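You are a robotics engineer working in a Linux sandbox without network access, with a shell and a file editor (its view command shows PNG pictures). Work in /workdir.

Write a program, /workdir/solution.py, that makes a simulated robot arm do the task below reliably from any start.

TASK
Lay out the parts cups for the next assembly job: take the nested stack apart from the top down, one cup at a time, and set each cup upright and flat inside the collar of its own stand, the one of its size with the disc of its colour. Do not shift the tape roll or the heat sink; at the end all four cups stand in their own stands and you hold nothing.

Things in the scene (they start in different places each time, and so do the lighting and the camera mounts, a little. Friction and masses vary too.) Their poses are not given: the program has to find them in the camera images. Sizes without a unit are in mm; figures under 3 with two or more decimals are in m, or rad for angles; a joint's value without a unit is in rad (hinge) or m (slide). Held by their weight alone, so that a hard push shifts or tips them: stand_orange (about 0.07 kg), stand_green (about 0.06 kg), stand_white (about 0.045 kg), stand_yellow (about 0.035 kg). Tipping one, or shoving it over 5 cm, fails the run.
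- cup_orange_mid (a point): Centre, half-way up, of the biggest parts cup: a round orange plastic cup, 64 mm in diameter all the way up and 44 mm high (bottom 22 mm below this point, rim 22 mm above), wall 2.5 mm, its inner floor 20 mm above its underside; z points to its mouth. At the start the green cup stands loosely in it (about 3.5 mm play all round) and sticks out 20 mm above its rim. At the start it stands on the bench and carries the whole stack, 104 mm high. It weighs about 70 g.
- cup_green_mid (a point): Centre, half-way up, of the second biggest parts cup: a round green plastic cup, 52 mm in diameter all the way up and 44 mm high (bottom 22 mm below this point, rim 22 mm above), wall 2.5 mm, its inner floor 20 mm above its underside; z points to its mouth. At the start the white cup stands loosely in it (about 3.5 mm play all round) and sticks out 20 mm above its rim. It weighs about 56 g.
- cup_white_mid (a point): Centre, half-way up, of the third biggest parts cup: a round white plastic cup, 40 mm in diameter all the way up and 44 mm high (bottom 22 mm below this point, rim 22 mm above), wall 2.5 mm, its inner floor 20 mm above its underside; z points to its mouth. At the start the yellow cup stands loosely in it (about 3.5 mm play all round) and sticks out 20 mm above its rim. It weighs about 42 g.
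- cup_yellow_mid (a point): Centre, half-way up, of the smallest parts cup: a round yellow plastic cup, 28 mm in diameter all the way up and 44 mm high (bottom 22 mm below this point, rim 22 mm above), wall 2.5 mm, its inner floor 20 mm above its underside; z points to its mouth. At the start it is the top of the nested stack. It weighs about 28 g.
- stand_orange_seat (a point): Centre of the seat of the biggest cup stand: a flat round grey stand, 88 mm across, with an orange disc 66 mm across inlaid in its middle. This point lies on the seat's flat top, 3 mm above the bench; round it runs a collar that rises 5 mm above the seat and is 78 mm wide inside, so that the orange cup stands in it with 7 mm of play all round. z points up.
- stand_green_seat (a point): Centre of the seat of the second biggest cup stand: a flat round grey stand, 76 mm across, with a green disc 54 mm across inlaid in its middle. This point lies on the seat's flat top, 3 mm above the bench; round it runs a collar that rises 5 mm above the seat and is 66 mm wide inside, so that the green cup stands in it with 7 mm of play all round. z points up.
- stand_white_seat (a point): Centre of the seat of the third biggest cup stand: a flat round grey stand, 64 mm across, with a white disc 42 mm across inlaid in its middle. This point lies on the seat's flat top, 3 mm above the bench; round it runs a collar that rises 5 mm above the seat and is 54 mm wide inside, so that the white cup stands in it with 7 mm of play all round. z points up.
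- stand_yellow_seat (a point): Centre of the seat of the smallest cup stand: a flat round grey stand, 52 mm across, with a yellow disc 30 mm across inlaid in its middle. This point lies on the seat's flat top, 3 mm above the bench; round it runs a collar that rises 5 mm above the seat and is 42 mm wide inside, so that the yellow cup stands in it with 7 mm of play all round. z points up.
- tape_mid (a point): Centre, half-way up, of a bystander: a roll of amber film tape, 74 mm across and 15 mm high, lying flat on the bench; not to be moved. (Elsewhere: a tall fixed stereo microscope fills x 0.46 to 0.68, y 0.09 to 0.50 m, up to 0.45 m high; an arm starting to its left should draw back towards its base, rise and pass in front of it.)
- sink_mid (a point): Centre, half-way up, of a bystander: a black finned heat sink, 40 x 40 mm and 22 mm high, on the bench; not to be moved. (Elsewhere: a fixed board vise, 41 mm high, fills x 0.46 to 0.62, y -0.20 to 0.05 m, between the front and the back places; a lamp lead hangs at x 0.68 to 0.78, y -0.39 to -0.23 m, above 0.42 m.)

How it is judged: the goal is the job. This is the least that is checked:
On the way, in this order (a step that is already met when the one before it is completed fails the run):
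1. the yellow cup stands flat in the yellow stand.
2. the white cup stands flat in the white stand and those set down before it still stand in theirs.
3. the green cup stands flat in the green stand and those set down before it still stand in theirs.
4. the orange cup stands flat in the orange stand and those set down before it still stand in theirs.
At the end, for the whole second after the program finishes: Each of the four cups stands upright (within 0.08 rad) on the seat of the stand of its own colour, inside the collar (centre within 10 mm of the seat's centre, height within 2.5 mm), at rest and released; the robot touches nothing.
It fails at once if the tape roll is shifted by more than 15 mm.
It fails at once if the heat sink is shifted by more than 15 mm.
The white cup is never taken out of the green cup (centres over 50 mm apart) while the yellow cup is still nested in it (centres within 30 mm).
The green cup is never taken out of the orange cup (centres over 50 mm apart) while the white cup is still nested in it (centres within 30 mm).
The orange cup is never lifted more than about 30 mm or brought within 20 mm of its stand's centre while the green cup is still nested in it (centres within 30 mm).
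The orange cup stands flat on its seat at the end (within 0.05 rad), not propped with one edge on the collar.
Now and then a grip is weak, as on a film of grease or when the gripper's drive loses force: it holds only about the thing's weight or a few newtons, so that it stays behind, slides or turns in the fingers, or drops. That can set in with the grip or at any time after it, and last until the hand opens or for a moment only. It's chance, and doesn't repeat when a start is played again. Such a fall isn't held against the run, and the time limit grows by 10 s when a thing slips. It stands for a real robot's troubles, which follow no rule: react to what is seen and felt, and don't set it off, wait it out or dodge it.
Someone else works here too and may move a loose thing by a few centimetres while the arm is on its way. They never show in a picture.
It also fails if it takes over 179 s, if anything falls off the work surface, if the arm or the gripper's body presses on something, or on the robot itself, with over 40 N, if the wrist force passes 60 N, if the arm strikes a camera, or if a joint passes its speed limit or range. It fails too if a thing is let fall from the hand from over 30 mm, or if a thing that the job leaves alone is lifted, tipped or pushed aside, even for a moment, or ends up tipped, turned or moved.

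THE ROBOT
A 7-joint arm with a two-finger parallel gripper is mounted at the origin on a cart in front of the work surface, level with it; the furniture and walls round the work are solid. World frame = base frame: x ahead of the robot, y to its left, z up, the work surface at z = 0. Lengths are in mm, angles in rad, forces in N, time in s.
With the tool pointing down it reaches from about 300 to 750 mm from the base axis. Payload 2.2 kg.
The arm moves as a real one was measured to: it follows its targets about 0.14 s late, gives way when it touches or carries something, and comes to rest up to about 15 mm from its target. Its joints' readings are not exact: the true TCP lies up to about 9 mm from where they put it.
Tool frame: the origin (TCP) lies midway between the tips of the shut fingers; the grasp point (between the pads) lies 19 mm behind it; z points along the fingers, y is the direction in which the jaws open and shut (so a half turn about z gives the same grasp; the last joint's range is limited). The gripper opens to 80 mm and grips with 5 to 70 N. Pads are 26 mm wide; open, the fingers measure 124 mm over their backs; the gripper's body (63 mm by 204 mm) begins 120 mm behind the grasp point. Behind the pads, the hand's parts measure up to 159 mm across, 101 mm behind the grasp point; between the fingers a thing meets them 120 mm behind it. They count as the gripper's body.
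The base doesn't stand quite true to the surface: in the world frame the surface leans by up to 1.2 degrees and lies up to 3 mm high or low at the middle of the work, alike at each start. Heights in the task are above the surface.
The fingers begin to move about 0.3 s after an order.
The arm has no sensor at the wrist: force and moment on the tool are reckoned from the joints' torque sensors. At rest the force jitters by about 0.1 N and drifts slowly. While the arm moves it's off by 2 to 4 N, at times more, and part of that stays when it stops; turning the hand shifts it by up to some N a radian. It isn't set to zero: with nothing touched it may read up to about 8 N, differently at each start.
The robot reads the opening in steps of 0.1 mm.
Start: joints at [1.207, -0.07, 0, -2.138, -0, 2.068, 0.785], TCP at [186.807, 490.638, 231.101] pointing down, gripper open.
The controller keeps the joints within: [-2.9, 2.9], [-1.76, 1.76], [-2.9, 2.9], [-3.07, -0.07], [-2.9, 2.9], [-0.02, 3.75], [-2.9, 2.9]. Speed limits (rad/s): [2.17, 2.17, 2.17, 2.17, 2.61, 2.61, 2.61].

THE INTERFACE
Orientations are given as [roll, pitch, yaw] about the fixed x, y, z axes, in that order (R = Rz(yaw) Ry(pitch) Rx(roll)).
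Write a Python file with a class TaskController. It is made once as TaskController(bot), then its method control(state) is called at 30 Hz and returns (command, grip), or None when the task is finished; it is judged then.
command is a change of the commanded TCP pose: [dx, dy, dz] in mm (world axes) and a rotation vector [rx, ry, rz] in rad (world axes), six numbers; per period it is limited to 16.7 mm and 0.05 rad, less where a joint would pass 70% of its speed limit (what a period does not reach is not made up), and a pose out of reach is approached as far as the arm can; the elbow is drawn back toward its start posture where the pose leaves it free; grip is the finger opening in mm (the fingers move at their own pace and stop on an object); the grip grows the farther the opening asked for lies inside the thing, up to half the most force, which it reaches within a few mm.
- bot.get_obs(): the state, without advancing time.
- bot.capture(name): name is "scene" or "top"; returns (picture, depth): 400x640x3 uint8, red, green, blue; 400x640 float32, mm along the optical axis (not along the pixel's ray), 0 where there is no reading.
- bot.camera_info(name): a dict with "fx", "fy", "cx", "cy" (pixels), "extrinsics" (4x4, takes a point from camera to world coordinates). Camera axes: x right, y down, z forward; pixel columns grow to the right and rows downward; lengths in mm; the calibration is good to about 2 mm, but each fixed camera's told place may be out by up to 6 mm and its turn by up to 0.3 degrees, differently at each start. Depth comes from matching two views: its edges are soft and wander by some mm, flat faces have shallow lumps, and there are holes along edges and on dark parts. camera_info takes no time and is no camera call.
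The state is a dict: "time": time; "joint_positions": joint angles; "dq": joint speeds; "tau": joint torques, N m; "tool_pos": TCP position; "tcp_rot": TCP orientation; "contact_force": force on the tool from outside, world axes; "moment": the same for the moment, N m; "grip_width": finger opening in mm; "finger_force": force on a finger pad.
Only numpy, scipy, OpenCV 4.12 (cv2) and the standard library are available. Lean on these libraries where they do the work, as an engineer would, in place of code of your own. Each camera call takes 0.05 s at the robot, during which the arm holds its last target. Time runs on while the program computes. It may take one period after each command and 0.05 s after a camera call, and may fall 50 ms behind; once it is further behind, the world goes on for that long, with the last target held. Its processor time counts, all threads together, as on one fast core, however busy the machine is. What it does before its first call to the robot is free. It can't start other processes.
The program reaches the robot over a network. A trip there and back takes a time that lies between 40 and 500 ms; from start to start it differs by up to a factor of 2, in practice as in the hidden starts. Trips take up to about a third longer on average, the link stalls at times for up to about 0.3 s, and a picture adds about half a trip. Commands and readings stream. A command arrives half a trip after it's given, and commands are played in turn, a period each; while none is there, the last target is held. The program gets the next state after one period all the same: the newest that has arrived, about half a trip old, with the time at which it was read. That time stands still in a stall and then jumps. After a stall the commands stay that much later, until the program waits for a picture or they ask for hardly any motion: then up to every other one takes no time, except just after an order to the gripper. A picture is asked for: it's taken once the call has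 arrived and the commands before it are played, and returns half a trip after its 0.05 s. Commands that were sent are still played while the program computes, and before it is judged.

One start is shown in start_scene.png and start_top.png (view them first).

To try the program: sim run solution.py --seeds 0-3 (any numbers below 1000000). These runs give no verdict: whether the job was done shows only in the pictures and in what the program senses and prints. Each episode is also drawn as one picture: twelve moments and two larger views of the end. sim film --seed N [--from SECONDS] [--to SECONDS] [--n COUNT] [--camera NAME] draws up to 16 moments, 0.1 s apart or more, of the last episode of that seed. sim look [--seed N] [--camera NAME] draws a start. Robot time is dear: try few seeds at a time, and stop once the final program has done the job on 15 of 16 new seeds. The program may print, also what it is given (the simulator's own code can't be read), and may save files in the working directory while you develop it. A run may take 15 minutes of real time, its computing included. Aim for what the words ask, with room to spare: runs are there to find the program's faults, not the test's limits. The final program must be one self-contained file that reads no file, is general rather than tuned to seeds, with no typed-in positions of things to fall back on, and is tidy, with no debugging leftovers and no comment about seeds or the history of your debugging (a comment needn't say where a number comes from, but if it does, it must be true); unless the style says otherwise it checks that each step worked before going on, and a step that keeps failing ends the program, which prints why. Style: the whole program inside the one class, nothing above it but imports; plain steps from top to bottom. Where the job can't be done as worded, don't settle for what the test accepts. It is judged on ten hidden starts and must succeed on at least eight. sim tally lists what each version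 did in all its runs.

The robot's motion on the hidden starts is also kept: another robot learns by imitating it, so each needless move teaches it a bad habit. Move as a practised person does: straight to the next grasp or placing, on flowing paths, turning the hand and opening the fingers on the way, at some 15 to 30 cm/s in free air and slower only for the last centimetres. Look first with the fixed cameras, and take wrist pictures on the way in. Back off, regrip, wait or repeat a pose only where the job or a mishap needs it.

View /workdir/start_scene.png

View /workdir/start_top.png

```bash
cd /workdir; ls -la; sim --help; sim run --help; sim look --help; sim film --help; nproc; python3 -c "import numpy, scipy, cv2; print(numpy.__version__, scipy.__version__)"; python3 -c "import matplotlib"
```

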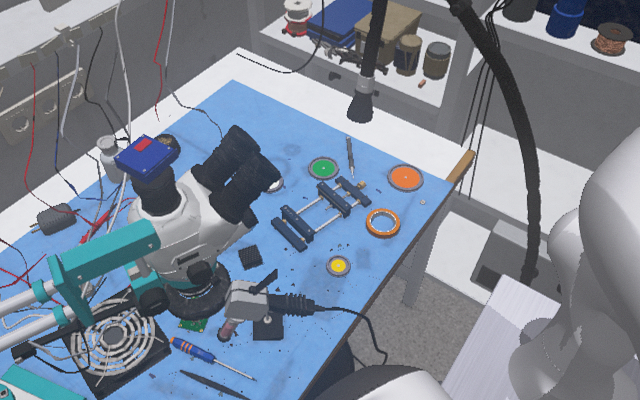

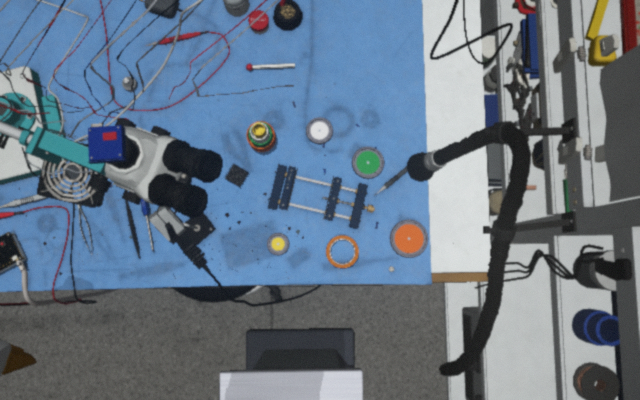

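```text
total 860
drwxr-xr-x  3 agent agent   4096 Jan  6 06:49 .
drwxr-xr-x 23 root  root    4096 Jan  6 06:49 ..
drwxr-xr-x  2 agent agent   4096 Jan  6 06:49 pics
-rw-r--r--  1 agent agent 446852 Jan  1  1970 start_scene.png
-rw-r--r--  1 agent agent 415467 Jan  1  1970 start_top.png
usage: sim [-h] {run,look,film,tally} ...

positional arguments:
  {run,look,film,tally}

options:
  -h, --help            show this help message and exit
usage: sim run [-h] [--seeds SEEDS] [--film] program

positional arguments:
  program

options:
  -h, --help     show this help message and exit
  --seeds SEEDS
  --film
usage: sim look [-h] [--seed SEED] [--camera CAMERA]

options:
  -h, --help       show this help message and exit
  --seed SEED
  --camera CAMERA
usage: sim film [-h] [--seed SEED] [--from START] [--to STOP] [--n N]
                [--camera CAMERA]

options:
  -h, --help       show this help message and exit
  --seed SEED
  --from START
  --to STOP
  --n N
  --camera CAMERA
4
2.3.5 1.16.1
Traceback (most recent call last):
  File "<string>", line 1, in <module>
    import matplotlib
ModuleNotFoundError: No module named 'matplotlib'
```

```bash
cd /workdir; mkdir -p d; cat > probe.py <<'E'
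import numpy as np, time, pickle, os
class TaskController:
    def __init__(s,bot):
        s.bot=bot; s.n=0
    def control(s,st):
        b=s.bot
        D={'st':st}
        print(st)
        for c in ('top','scene'):
            D[c]=[b.capture(c) for i in range(2)]; D[c+'_i']=b.camera_info(c); print(b.get_obs()['time'])
            print(D[c+'_i'])
        k=len(os.listdir('d'))
        pickle.dump(D,open('d/p%d_%d.pkl'%(k,os.getpid()),'wb'))
        return None
E
sim run probe.py --seeds 0-5; ls d pics
```

```text
seed 0: ran (2.64 s)
  peaks (forces smoothed over 0.04 s; joint_speed as a share of its limit): {'wrist_N': 0.02, 'joint_speed': 0.0}
  printed:
    {'time': 0.0, 'joint_positions': array([ 1.20699527e+00, -6.93707552e-02, -9.70547829e-04, -2.13748108e+00,
           -4.33028776e-08,  2.06789763e+00,  7.85009264e-01]), 'dq': array([-0.00263107, -0.00073259, -0.00201556,  0.00017701,  0.0011932 ,
            0.00397357,  0.00044752]), 'tau': array([  1.17801165, -28.58658804,   1.22203219,  22.80707517,
             0.82166494,   2.13400637,  -0.09564319]), 'tool_pos': array([187.34108027, 490.62369743, 230.95268619]), 'tcp_rot': array([-3.14152542e+00,  2.12730386e-04,  1.20601783e+00]), 'contact_force': array([ 1.58864783,  0.99788654, -1.54033831]), 'moment': array([ 0.12474379, -0.3343039 , -0.08803995]), 'finger_force': 0.0, 'grip_width': 80.497}
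    0.5583
    {'fx': 614.9461291774493, 'fy': 614.9461291774493, 'cx': 323.3489792422305, 'cy': 194.30890879259437, 'extrinsics': array([[ 2.58644047e-03, -9.90903811e-01,  1.34547195e-01,
             3.82823510e+02],
           [-9.99967483e-01, -3.59056548e-03, -7.22087629e-03,
            -4.38109667e+01],
           [ 7.63829435e-03, -1.34524144e-01, -9.90880876e-01,
             1.38197929e+03],
           [ 0.00000000e+00,  0.00000000e+00,  0.00000000e+00,
             1.00000000e+00]])}
    1.2417
    {'fx': 504.37485581442013, 'fy': 504.37485581442013, 'cx': 315.27815816533314, 'cy': 191.18905261350375, 'extrinsics': array([[-8.40133327e-01, -3.91375453e-01,  3.75501328e-01,
             1.22882766e+02],
           [-5.41789582e-01,  6.37864206e-01, -5.47351170e-01,
             5.04676625e+02],
           [-2.52990444e-02, -6.63290668e-01, -7.47934121e-01,
             8.79365758e+02],
           [ 0.00000000e+00,  0.00000000e+00,  0.00000000e+00,
             1.00000000e+00]])}
seed 1: ran (2.2 s)
  peaks (forces smoothed over 0.04 s; joint_speed as a share of its limit): {'wrist_N': 0.02, 'joint_speed': 0.0}
  printed:
    {'time': 0.0, 'joint_positions': array([ 1.20700119e+00, -6.93653288e-02, -9.78805255e-04, -2.13748698e+00,
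            1.62932013e-06,  2.06791329e+00,  7.84997560e-01]), 'dq': array([-0.00225078,  0.00023322,  0.00294612,  0.00242682,  0.00151964,
            0.00199954,  0.00119259]), 'tau': array([  0.84636701, -27.90612527,   0.91618359,  23.51985467,
             0.58097138,   2.80353426,  -0.10541721]), 'tool_pos': array([187.3424573 , 490.62514597, 230.94847404]), 'tcp_rot': array([-3.14152338e+00,  2.08388821e-04,  1.20602642e+00]), 'contact_force': array([-0.41927989, -2.4168539 , -0.43673879]), 'moment': array([-0.08938309,  0.02535498, -0.09163482]), 'finger_force': 0.0, 'grip_width': 80.497}
    0.4
    {'fx': 614.9461291774493, 'fy': 614.9461291774493, 'cx': 323.3489792422305, 'cy': 194.30890879259437, 'extrinsics': array([[-1.93329701e-02, -9.93730954e-01,  1.10113703e-01,
             3.82659820e+02],
           [-9.99761421e-01,  1.80945909e-02, -1.22346495e-02,
            -5.45269035e+01],
           [ 1.01654876e-02, -1.10323964e-01, -9.93843693e-01,
             1.37755381e+03],
           [ 0.00000000e+00,  0.00000000e+00,  0.00000000e+00,
             1.00000000e+00]])}
    0.8417
    {'fx': 504.37485581442013, 'fy': 504.37485581442013, 'cx': 315.27815816533314, 'cy': 191.18905261350375, 'extrinsics': array([[-8.07524016e-01, -4.34622795e-01,  3.98758059e-01,
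             1.39017107e+02],
           [-5.89715689e-01,  6.08487821e-01, -5.31015987e-01,
             5.23076970e+02],
           [-1.18477697e-02, -6.63962045e-01, -7.47672410e-01,
             8.82148118e+02],
           [ 0.00000000e+00,  0.00000000e+00,  0.00000000e+00,
             1.00000000e+00]])}
seed 2: ran (2.61 s)
  peaks (forces smoothed over 0.04 s; joint_speed as a share of its limit): {'wrist_N': 0.02, 'joint_speed': 0.0}
  printed:
    {'time': 0.0, 'joint_positions': array([ 1.20700916e+00, -6.93651262e-02, -9.74997077e-04, -2.13748163e+00,
           -4.81263691e-06,  2.06791804e+00,  7.85001506e-01]), 'dq': array([ 0.00159072,  0.00127084,  0.00169674, -0.00171893,  0.00119861,
            0.00067258,  0.00038869]), 'tau': array([  0.36482427, -28.77536708,   0.39494621,  23.39980079,
             0.46702819,   2.52269183,  -0.03185341]), 'tool_pos': array([187.33943592, 490.63028425, 230.95126802]), 'tcp_rot': array([-3.14152931e+00,  1.98499418e-04,  1.20603731e+00]), 'contact_force': array([-0.13715595,  0.28396227, -1.71189609]), 'moment': array([0.0474093 , 0.11703542, 0.01253841]), 'finger_force': 0.0, 'grip_width': 80.497}
    0.575
    {'fx': 614.9461291774493, 'fy': 614.9461291774493, 'cx': 323.3489792422305, 'cy': 194.30890879259437, 'extrinsics': array([[-2.92232084e-02, -9.90946963e-01,  1.31034808e-01,
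             3.68543369e+02],
           [-9.99572397e-01,  2.91038763e-02, -2.82607859e-03,
            -6.18876477e+01],
           [-1.01312686e-03, -1.31061365e-01, -9.91373740e-01,
             1.40627736e+03],
           [ 0.00000000e+00,  0.00000000e+00,  0.00000000e+00,
             1.00000000e+00]])}
    1.225
    {'fx': 504.37485581442013, 'fy': 504.37485581442013, 'cx': 315.27815816533314, 'cy': 191.18905261350375, 'extrinsics': array([[-8.15563321e-01, -4.29775713e-01,  3.87491039e-01,
             1.18102346e+02],
           [-5.78620923e-01,  6.14195381e-01, -5.36620780e-01,
             5.04425359e+02],
           [-7.36862795e-03, -6.61858648e-01, -7.49592445e-01,
             8.87895797e+02],
           [ 0.00000000e+00,  0.00000000e+00,  0.00000000e+00,
             1.00000000e+00]])}
seed 3: ran (2.46 s)
  peaks (forces smoothed over 0.04 s; joint_speed as a share of its limit): {'wrist_N': 0.02, 'joint_speed': 0.0}
  printed:
    {'time': 0.0, 'joint_positions': array([ 1.20700342e+00, -6.93661915e-02, -9.80910984e-04, -2.13748231e+00,
            9.59842113e-06,  2.06791017e+00,  7.85003374e-01]), 'dq': array([ 2.33223035e-04,  1.78410428e-03, -3.74983706e-04, -1.11342023e-03,
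           -6.13490082e-05, -1.55684626e-03,  4.95489430e-05]), 'tau': array([ 8.12951196e-01, -2.67714975e+01,  8.19064413e-01,  2.12773625e+01,
            6.42645453e-01,  1.95372041e+00, -1.50289405e-02]), 'tool_pos': array([187.3410386 , 490.62685293, 230.95082275]), 'tcp_rot': array([-3.14151623e+00,  2.05978098e-04,  1.20601693e+00]), 'contact_force': array([0.91657483, 0.9668243 , 1.98121716]), 'moment': array([ 0.12803037, -0.10519714, -0.01521889]), 'finger_force': 0.0, 'grip_width': 80.497}
    0.5167
    {'fx': 614.9461291774493, 'fy': 614.9461291774493, 'cx': 323.3489792422305, 'cy': 194.30890879259437, 'extrinsics': array([[-1.24404641e-02, -9.92984074e-01,  1.17591937e-01,
             3.83860827e+02],
           [-9.99921355e-01,  1.21674390e-02, -3.03943083e-03,
            -6.23420933e+01],
           [ 1.58731368e-03, -1.17620501e-01, -9.93057349e-01,
             1.40140290e+03],
           [ 0.00000000e+00,  0.00000000e+00,  0.00000000e+00,
             1.00000000e+00]])}
    1.075
    {'fx': 504.37485581442013, 'fy': 504.37485581442013, 'cx': 315.27815816533314, 'cy': 191.18905261350375, 'extrinsics': array([[-8.03354943e-01, -4.50616278e-01,  3.89314532e-01,
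             1.27597402e+02],
           [-5.95452971e-01,  5.99592715e-01, -5.34718931e-01,
             5.16125926e+02],
           [ 7.52289706e-03, -6.61387591e-01, -7.50006574e-01,
             8.92221757e+02],
           [ 0.00000000e+00,  0.00000000e+00,  0.00000000e+00,
             1.00000000e+00]])}
seed 4: ran (2.58 s)
  peaks (forces smoothed over 0.04 s; joint_speed as a share of its limit): {'wrist_N': 0.02, 'joint_speed': 0.0}
  printed:
    {'time': 0.0, 'joint_positions': array([ 1.20700259e+00, -6.93650795e-02, -9.76669080e-04, -2.13747756e+00,
            2.86444792e-06,  2.06790977e+00,  7.84990525e-01]), 'dq': array([-7.82357401e-04, -8.10403203e-04, -1.05569038e-03,  7.90352870e-04,
            9.36071993e-04, -4.95432085e-04,  4.28060665e-05]), 'tau': array([ -0.72169555, -28.24185076,  -0.69203477,  23.72408529,
            -0.06002369,   3.05731375,  -0.26181998]), 'tool_pos': array([187.34149254, 490.62857293, 230.95240993]), 'tcp_rot': array([-3.14152244e+00,  2.02744554e-04,  1.20603639e+00]), 'contact_force': array([-3.38178026, -1.16570211, -0.51546531]), 'moment': array([-0.13916455,  0.51459463, -0.19752363]), 'finger_force': 0.0, 'grip_width': 80.497}
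    0.5583
    {'fx': 614.9461291774493, 'fy': 614.9461291774493, 'cx': 323.3489792422305, 'cy': 194.30890879259437, 'extrinsics': array([[-3.28749207e-02, -9.90099535e-01,  1.36463000e-01,
             3.84895509e+02],
           [-9.99408846e-01,  3.11911273e-02, -1.44593473e-02,
            -5.63394191e+01],
           [ 1.00597582e-02, -1.36857680e-01, -9.90539639e-01,
             1.37419165e+03],
           [ 0.00000000e+00,  0.00000000e+00,  0.00000000e+00,
             1.00000000e+00]])}
    1.1917
    {'fx': 504.37485581442013, 'fy': 504.37485581442013, 'cx': 315.27815816533314, 'cy': 191.18905261350375, 'extrinsics': array([[-8.17606834e-01, -4.31111914e-01,  3.81656368e-01,
             1.33930723e+02],
           [-5.75773815e-01,  6.14356412e-01, -5.39491162e-01,
             5.27000884e+02],
           [-1.89196920e-03, -6.60839403e-01, -7.50524952e-01,
             9.03714449e+02],
           [ 0.00000000e+00,  0.00000000e+00,  0.00000000e+00,
             1.00000000e+00]])}
seed 5: ran (2.77 s)
  peaks (forces smoothed over 0.04 s; joint_speed as a share of its limit): {'wrist_N': 0.02, 'joint_speed': 0.0}
  printed:
    {'time': 0.0, 'joint_positions': array([ 1.20700386e+00, -6.93713579e-02, -9.78208680e-04, -2.13749134e+00,
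            3.98924503e-06,  2.06790233e+00,  7.84988731e-01]), 'dq': array([-0.00130601, -0.00196082,  0.00092906,  0.00013647,  0.00108498,
           -0.00325448, -0.00146501]), 'tau': array([  0.24028996, -28.29352314,   0.27210062,  23.31182653,
             0.60539556,   2.79916108,   0.14235629]), 'tool_pos': array([187.33868432, 490.62160551, 230.94864957]), 'tcp_rot': array([-3.14152134e+00,  2.17683327e-04,  1.20603739e+00]), 'contact_force': array([-0.6267166 , -0.86259868, -0.47783984]), 'moment': array([-0.23893172,  0.09759734,  0.14303397]), 'finger_force': 0.0, 'grip_width': 80.497}
    0.7417
    {'fx': 614.9461291774493, 'fy': 614.9461291774493, 'cx': 323.3489792422305, 'cy': 194.30890879259437, 'extrinsics': array([[-1.98325632e-02, -9.89635640e-01,  1.42225064e-01,
             3.58912268e+02],
           [-9.99779203e-01,  1.86424373e-02, -9.69564602e-03,
            -5.59851678e+01],
           [ 6.94373503e-03, -1.42385950e-01, -9.89786859e-01,
             1.40385060e+03],
           [ 0.00000000e+00,  0.00000000e+00,  0.00000000e+00,
             1.00000000e+00]])}
    1.3833
    {'fx': 504.37485581442013, 'fy': 504.37485581442013, 'cx': 315.27815816533314, 'cy': 191.18905261350375, 'extrinsics': array([[-8.09283985e-01, -4.18885676e-01,  4.11818190e-01,
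             1.29768865e+02],
           [-5.87215761e-01,  5.95276001e-01, -5.48474367e-01,
             5.32343428e+02],
           [-1.53974297e-02, -6.85697654e-01, -7.27723606e-01,
             8.80568343e+02],
           [ 0.00000000e+00,  0.00000000e+00,  0.00000000e+00,
             1.00000000e+00]])}
6 run
d:
p0_880.pkl
p1_881.pkl
p2_879.pkl
p3_877.pkl
p4_916.pkl
p5_919.pkl

pics:
```

```bash
cd /workdir; cat > v.py <<'E'
import pickle,glob,cv2,numpy as np
fs=sorted(glob.glob('d/p*.pkl'))
T=[];S=[];Z=[]
for f in fs:
    D=pickle.load(open(f,'rb'))
    im,d=D['top'][0]; I=D['top_i']
    v,u=np.mgrid[:400,:640]
    P=np.stack([(u-I['cx'])/I['fx']*d,(v-I['cy'])/I['fy']*d,d],-1)@I['extrinsics'][:3,:3].T+I['extrinsics'][:3,3]
    z=cv2.applyColorMap(np.clip((P[...,2]+15)*2,0,255).astype('u1'),cv2.COLORMAP_TURBO); z[d==0]=0
    T.append(cv2.resize(im[70:300,190:460,::-1],None,fx=2.4,fy=2.4,interpolation=cv2.INTER_CUBIC))
    Z.append(cv2.resize(z[70:300,190:460],None,fx=2.4,fy=2.4,interpolation=cv2.INTER_NEAREST))
    S.append(cv2.resize(D['scene'][0][0][90:320,190:460,::-1],None,fx=2.4,fy=2.4,interpolation=cv2.INTER_CUBIC))
for n,L in (('t',T),('z',Z),('s',S)):
    cv2.imwrite(n+'.png',np.vstack([np.hstack(L[:3]),np.hstack(L[3:6])]))
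E
python3 v.py
```

View /workdir/t.png

View /workdir/z.png

View /workdir/s.png

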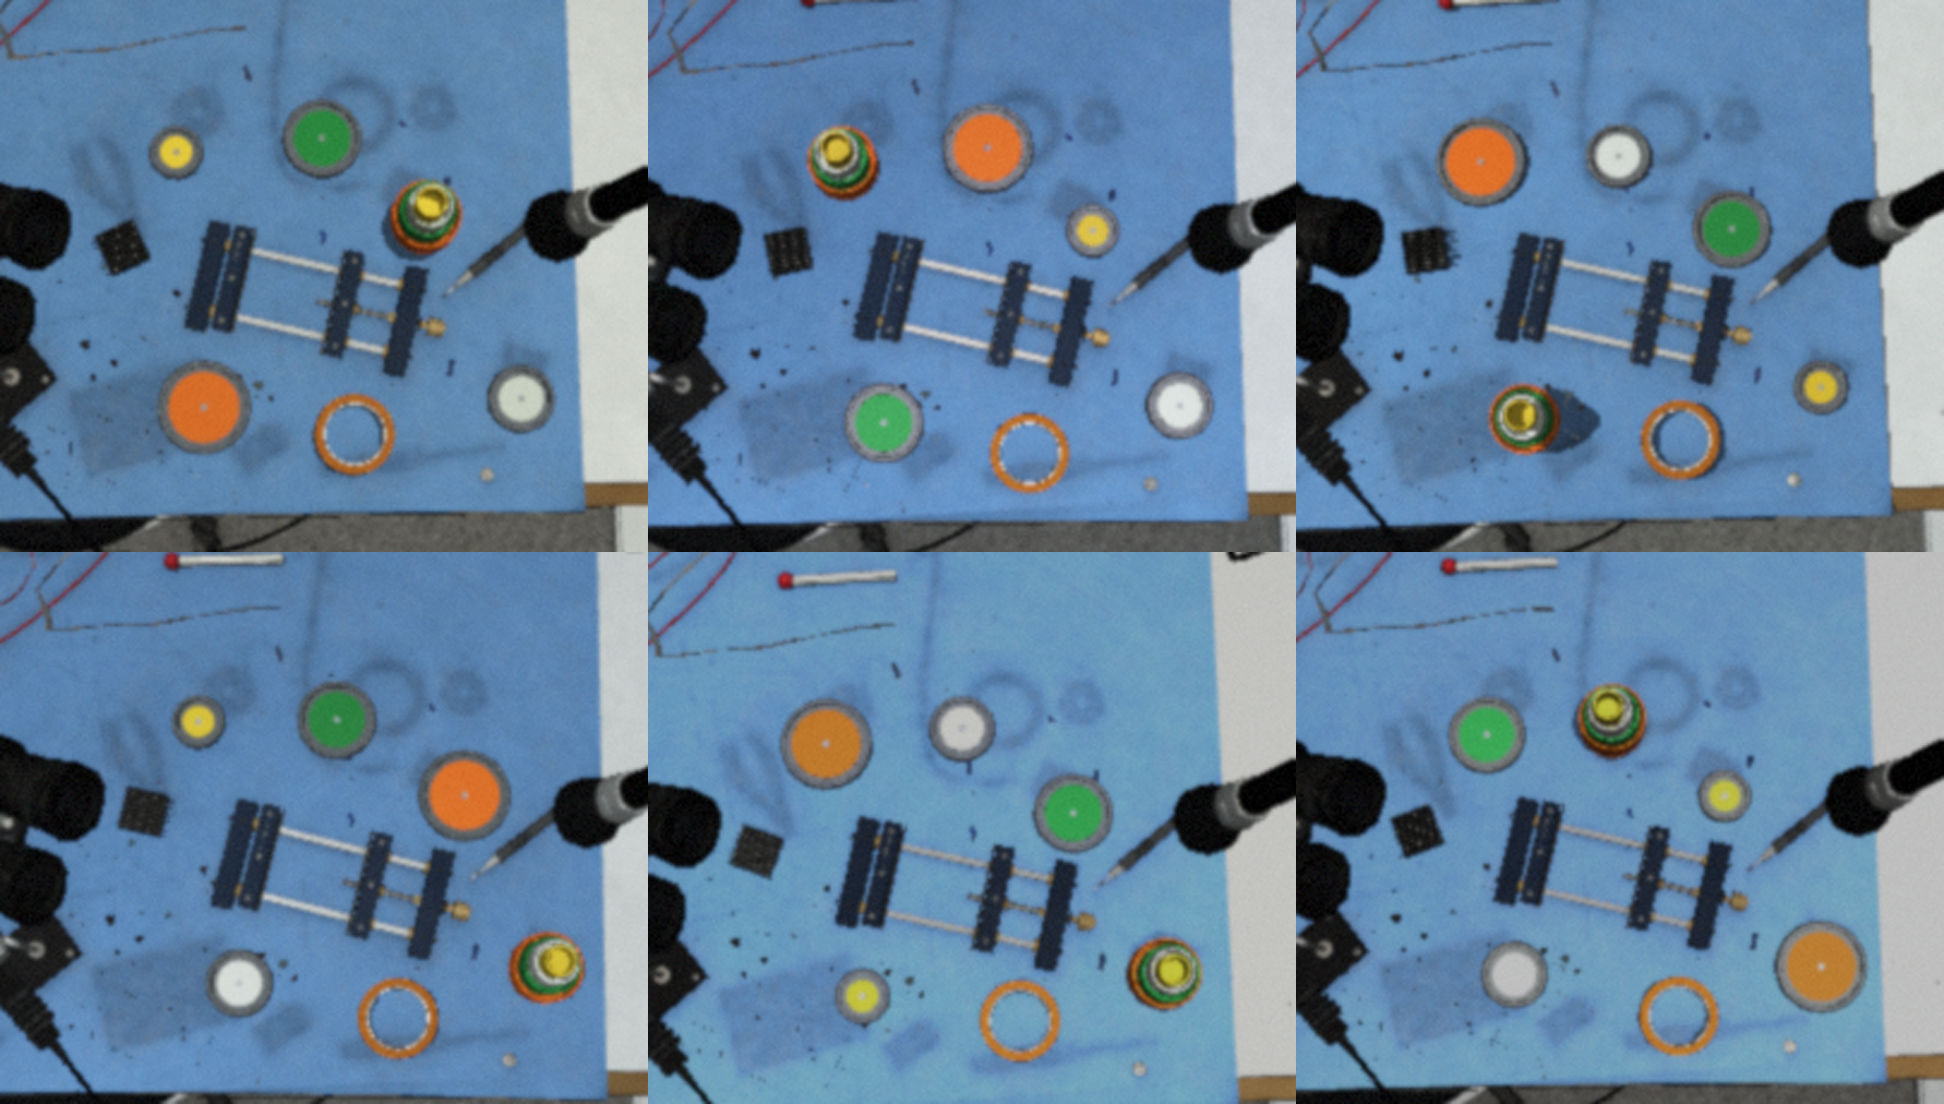

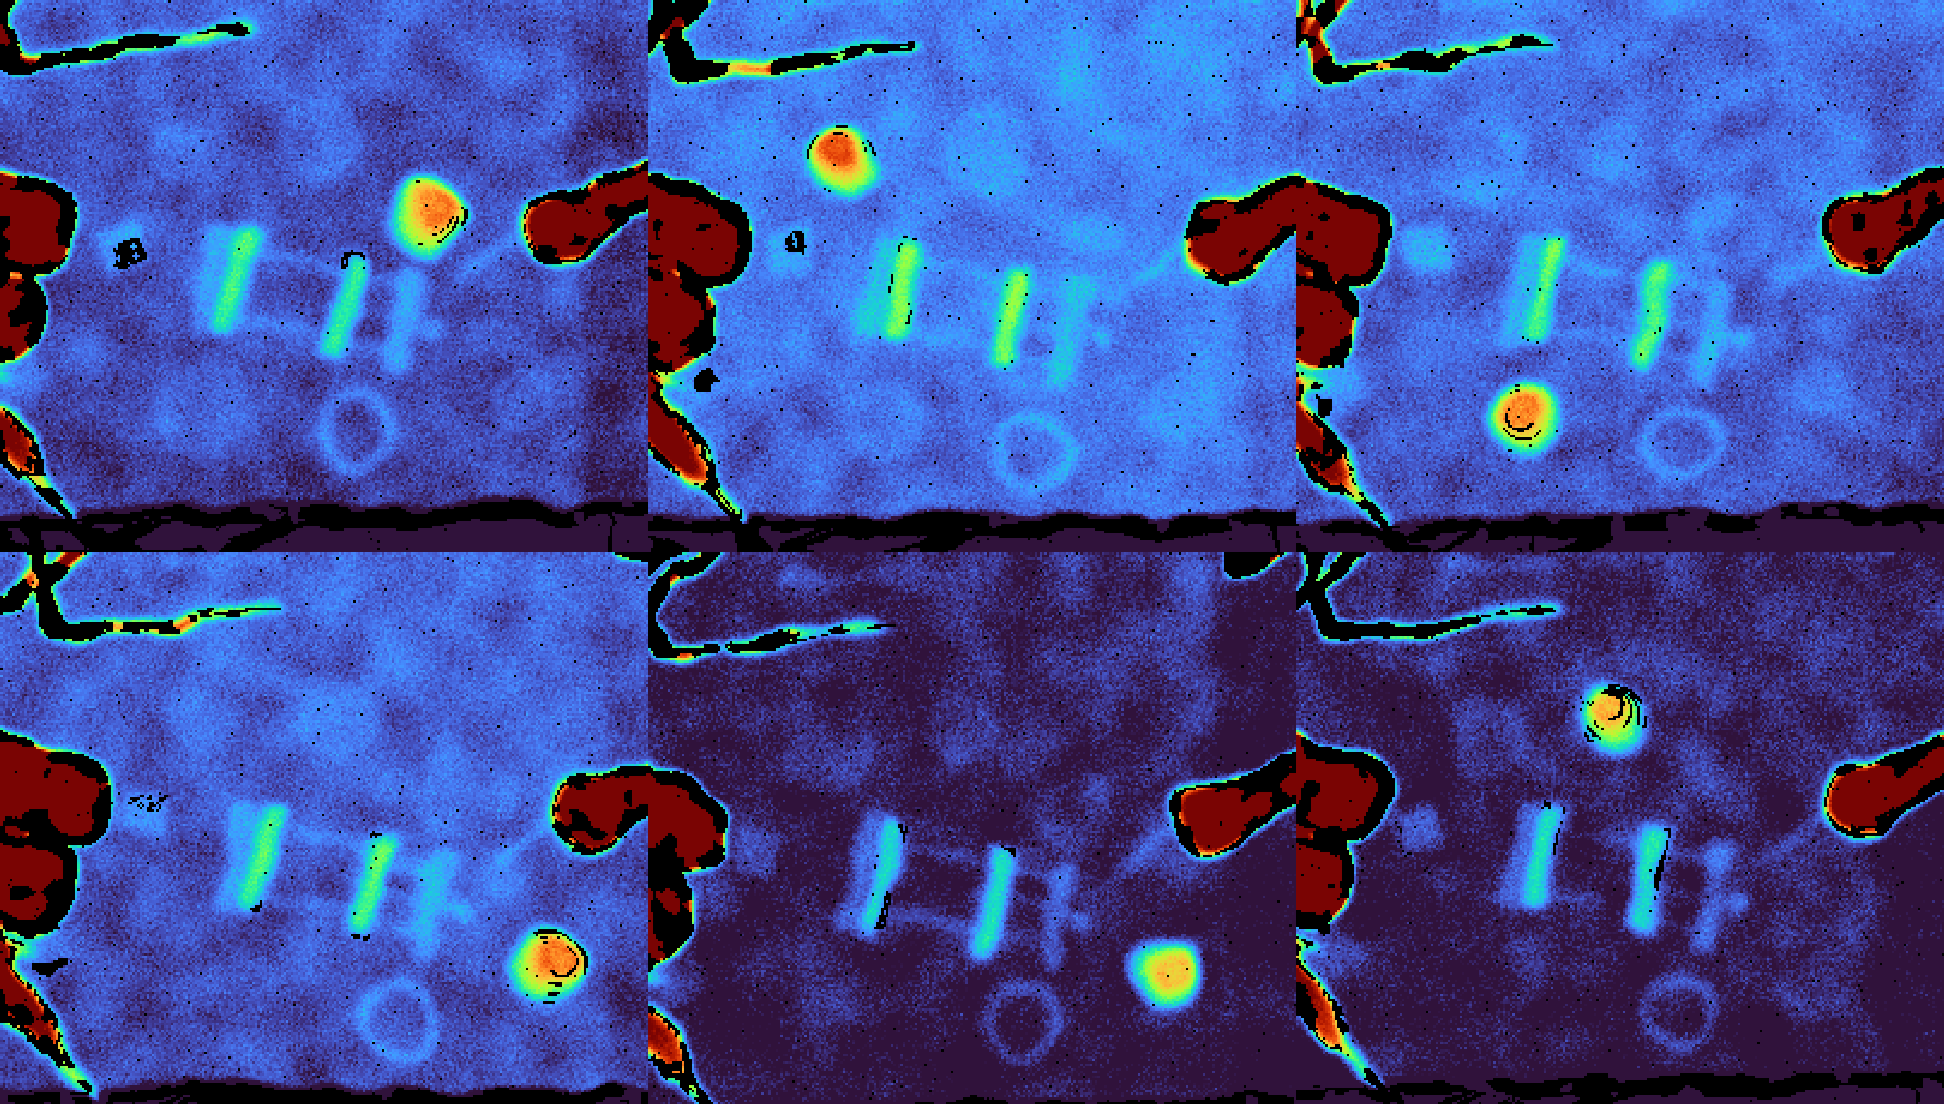

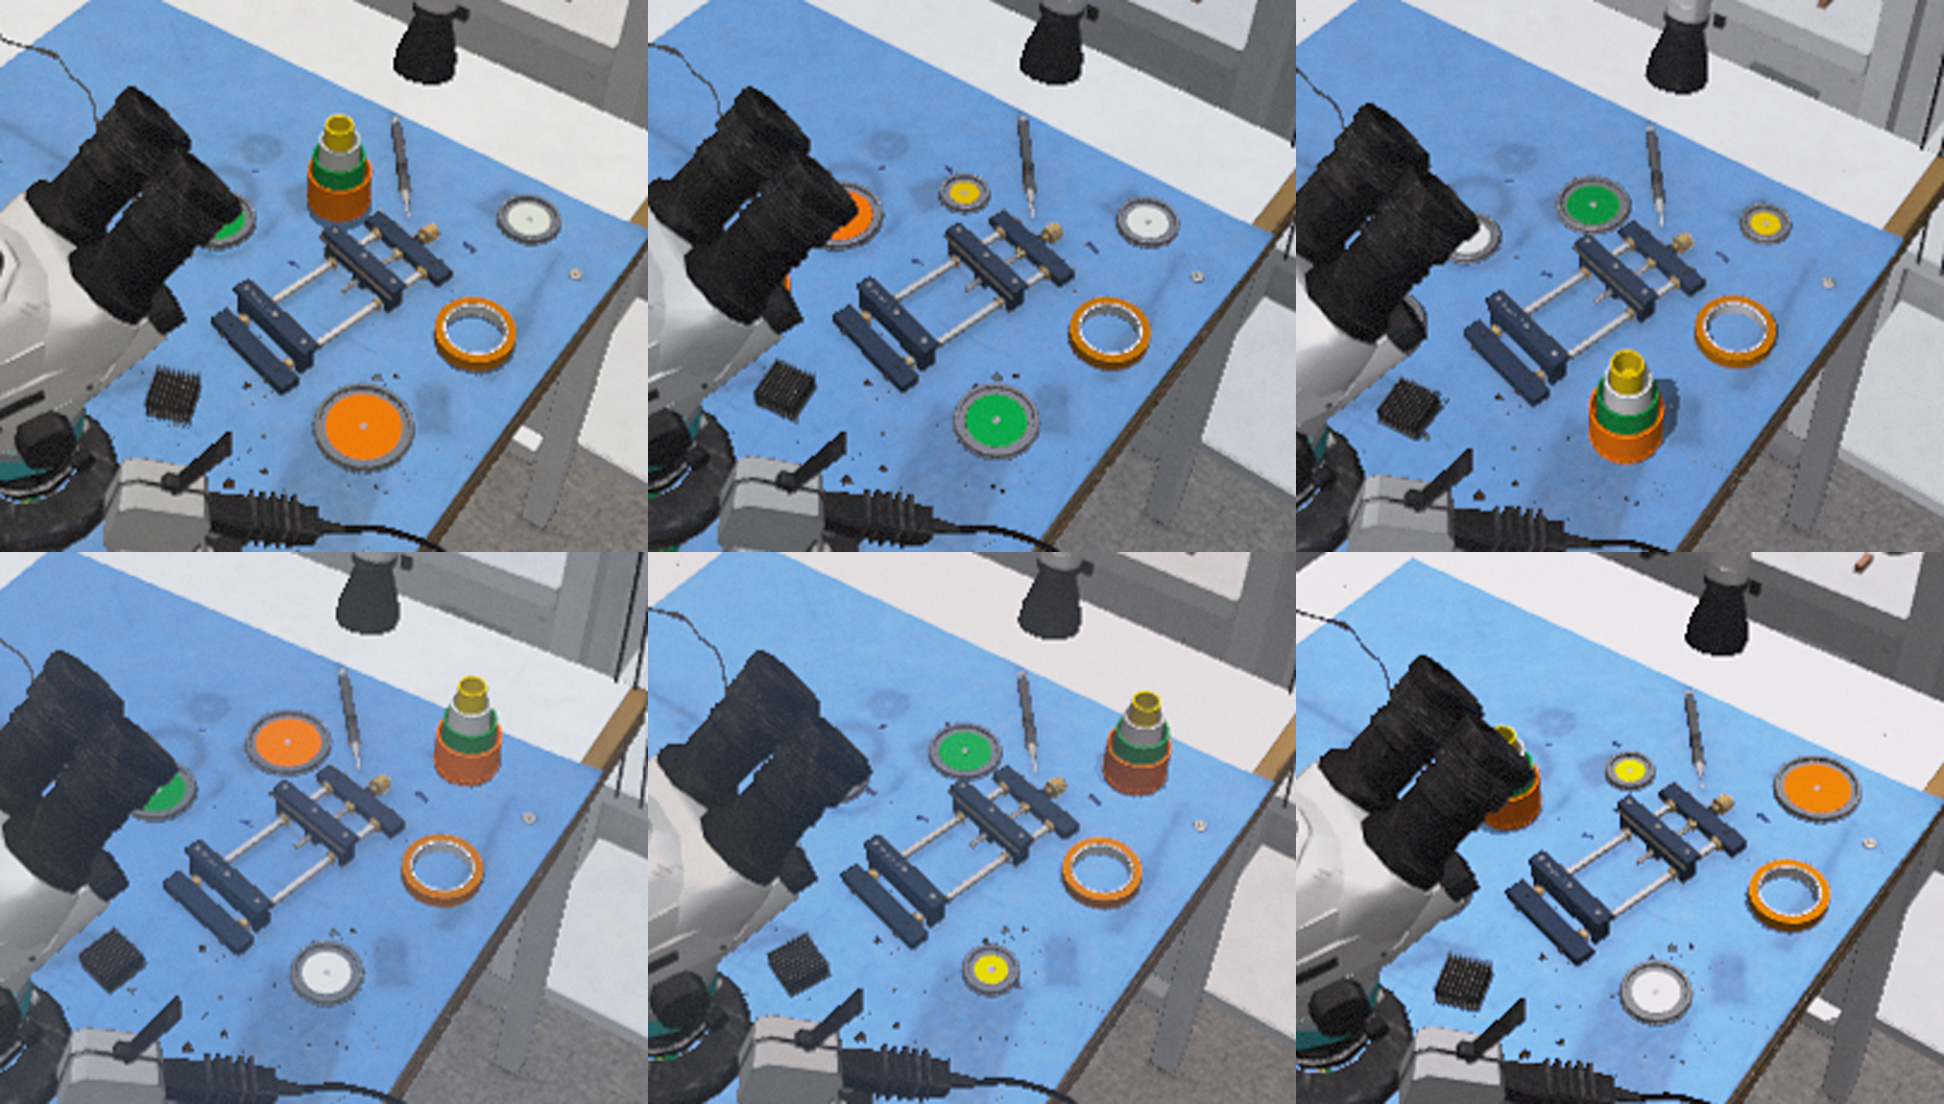

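```bash
cd /workdir; cat > hm.py <<'E'
import pickle,glob,cv2,numpy as np
fs=sorted(glob.glob('d/p*.pkl'))
H=np.full((500,700),-50.)
for f in fs:
  D=pickle.load(open(f,'rb'))
  for c in ('top','scene'):
    im,d=D[c][0]; I=D[c+'_i']
    v,u=np.mgrid[:400,:640]
    P=np.stack([(u-I['cx'])/I['fx']*d,(v-I['cy'])/I['fy']*d,d],-1)@I['extrinsics'][:3,:3].T+I['extrinsics'][:3,3]
    hsv=cv2.cvtColor(im,cv2.COLOR_RGB2HSV)
    m=(d>0)&(abs(hsv[...,0].astype(int)-104)<12)&(hsv[...,1]>60)&(hsv[...,2]>130)&(abs(P[...,2])<25)&(P[...,0]<780)&(P[...,1]<150)
    Q=P[m]; A=np.c_[Q[:,0]-550,Q[:,1]+100,np.ones(len(Q))]
    w=np.linalg.lstsq(A,Q[:,2],rcond=None)[0]; print(c,w.round(4),(A@w-Q[:,2]).std().round(2), np.abs(D[c][0][1]-D[c][1][1])[m].mean())
    g=cv2.morphologyEx(d,cv2.MORPH_GRADIENT,np.ones((3,3)))
    Q=P[(d>0)&(g<30)&(P[...,2]<700)]
    r=((1000-Q[:,0])/2).astype(int); cc=((700-Q[:,1])/2).astype(int); k=(r>=0)&(r<500)&(cc>=0)&(cc<700)
    np.maximum.at(H,(r[k],cc[k]),Q[k,2])
z=cv2.applyColorMap(np.clip((H+20)/2.2,0,255).astype('u1'),cv2.COLORMAP_TURBO)
z=cv2.resize(z,None,fx=2,fy=2,interpolation=0)
for x in range(0,1001,100): cv2.line(z,(0,1000-x),(1400,1000-x),(200,200,200)); cv2.putText(z,str(x),(0,1000-x),0,.5,(255,255,255))
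for y in range(-700,701,100): cv2.line(z,(700-y,0),(700-y,1000),(200,200,200)); cv2.putText(z,str(y),(700-y,15),0,.5,(255,255,255))
cv2.imwrite('h.png',z)
np.set_printoptions(linewidth=200)
print('y',list(range(260,40,-20)))
for x in range(700,340,-20): print(x,[int(H[(1000-x)//2-5:(1000-x)//2+5,(700-y)//2-5:(700-y)//2+5].max()) for y in range(260,40,-20)])
E
python3 hm.py
```

View /workdir/h.png

```text
top [ 1.2500e-02 -1.8000e-03 -3.8864e+00] 4.46 11.966044
scene [0.0177 0.0054 1.039 ] 3.62 15.134849
top [ 0.0156 -0.0076  4.1975] 4.44 11.377954
scene [ 1.9200e-02 -3.9000e-03  4.0071e+00] 3.46 13.03522
top [ 0.0153 -0.0004  0.0809] 4.46 11.357816
scene [ 1.720e-02  4.400e-03 -7.833e+00] 4.07 11.91593
top [ 0.0143 -0.0068 -2.1128] 4.53 14.316344
scene [1.0700e-02 1.9000e-03 2.4825e+00] 3.82 13.112381
top [ 1.08000e-02 -3.60000e-03 -1.33819e+01] 4.64 10.607458
scene [ 0.0173 -0.0012  0.705 ] 4.11 11.304933
top [ 1.41000e-02 -5.10000e-03 -1.30485e+01] 4.78 10.068624
scene [ 0.0103 -0.005  -0.5084] 3.95 12.97189
y [260, 240, 220, 200, 180, 160, 140, 120, 100, 80, 60]
700 [7, 10, 8, 9, 11, 16, 15, 14, 17, 17, 13]
680 [11, 12, 13, 12, 13, 14, 15, 14, 13, 77, 94]
660 [-50, -50, 2, 10, 14, 11, 13, 10, 15, 62, 94]
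640 [326, 292, 270, -50, -9, 13, 14, 13, 8, 10, 29]
620 [367, 345, 327, 327, -1, 14, 18, 22, 22, 16, 9]
600 [449, 446, 341, 341, 348, 352, 23, 25, 25, 16, 11]
580 [450, 447, 340, 344, 358, 373, 388, 388, 24, 14, 11]
560 [447, 448, 339, 344, 360, 380, 393, 391, 361, 10, 14]
540 [443, 439, 341, 351, 357, 380, 392, 389, 364, 12, 13]
520 [339, 340, 347, 362, 378, 389, 387, 371, 14, 10, 15]
500 [322, 338, 346, 363, 386, 396, 393, 361, 12, 10, 7]
480 [174, 326, 336, 360, 386, 393, 381, 10, 9, 7, 10]
460 [175, 180, 191, 161, 370, 380, 364, 12, 5, 11, 37]
440 [166, 186, 206, 206, 12, 6, 5, 10, 7, 10, 46]
420 [17, 12, 207, 139, 134, 13, 5, 9, 9, 13, 44]
400 [9, 16, 131, 130, 128, 10, 10, 12, 9, 11, 8]
380 [6, 5, 13, 125, 123, 100, 68, 11, 13, 11, 6]
360 [5, 3, 4, 10, 50, 84, 71, 54, 9, 6, 5]
```

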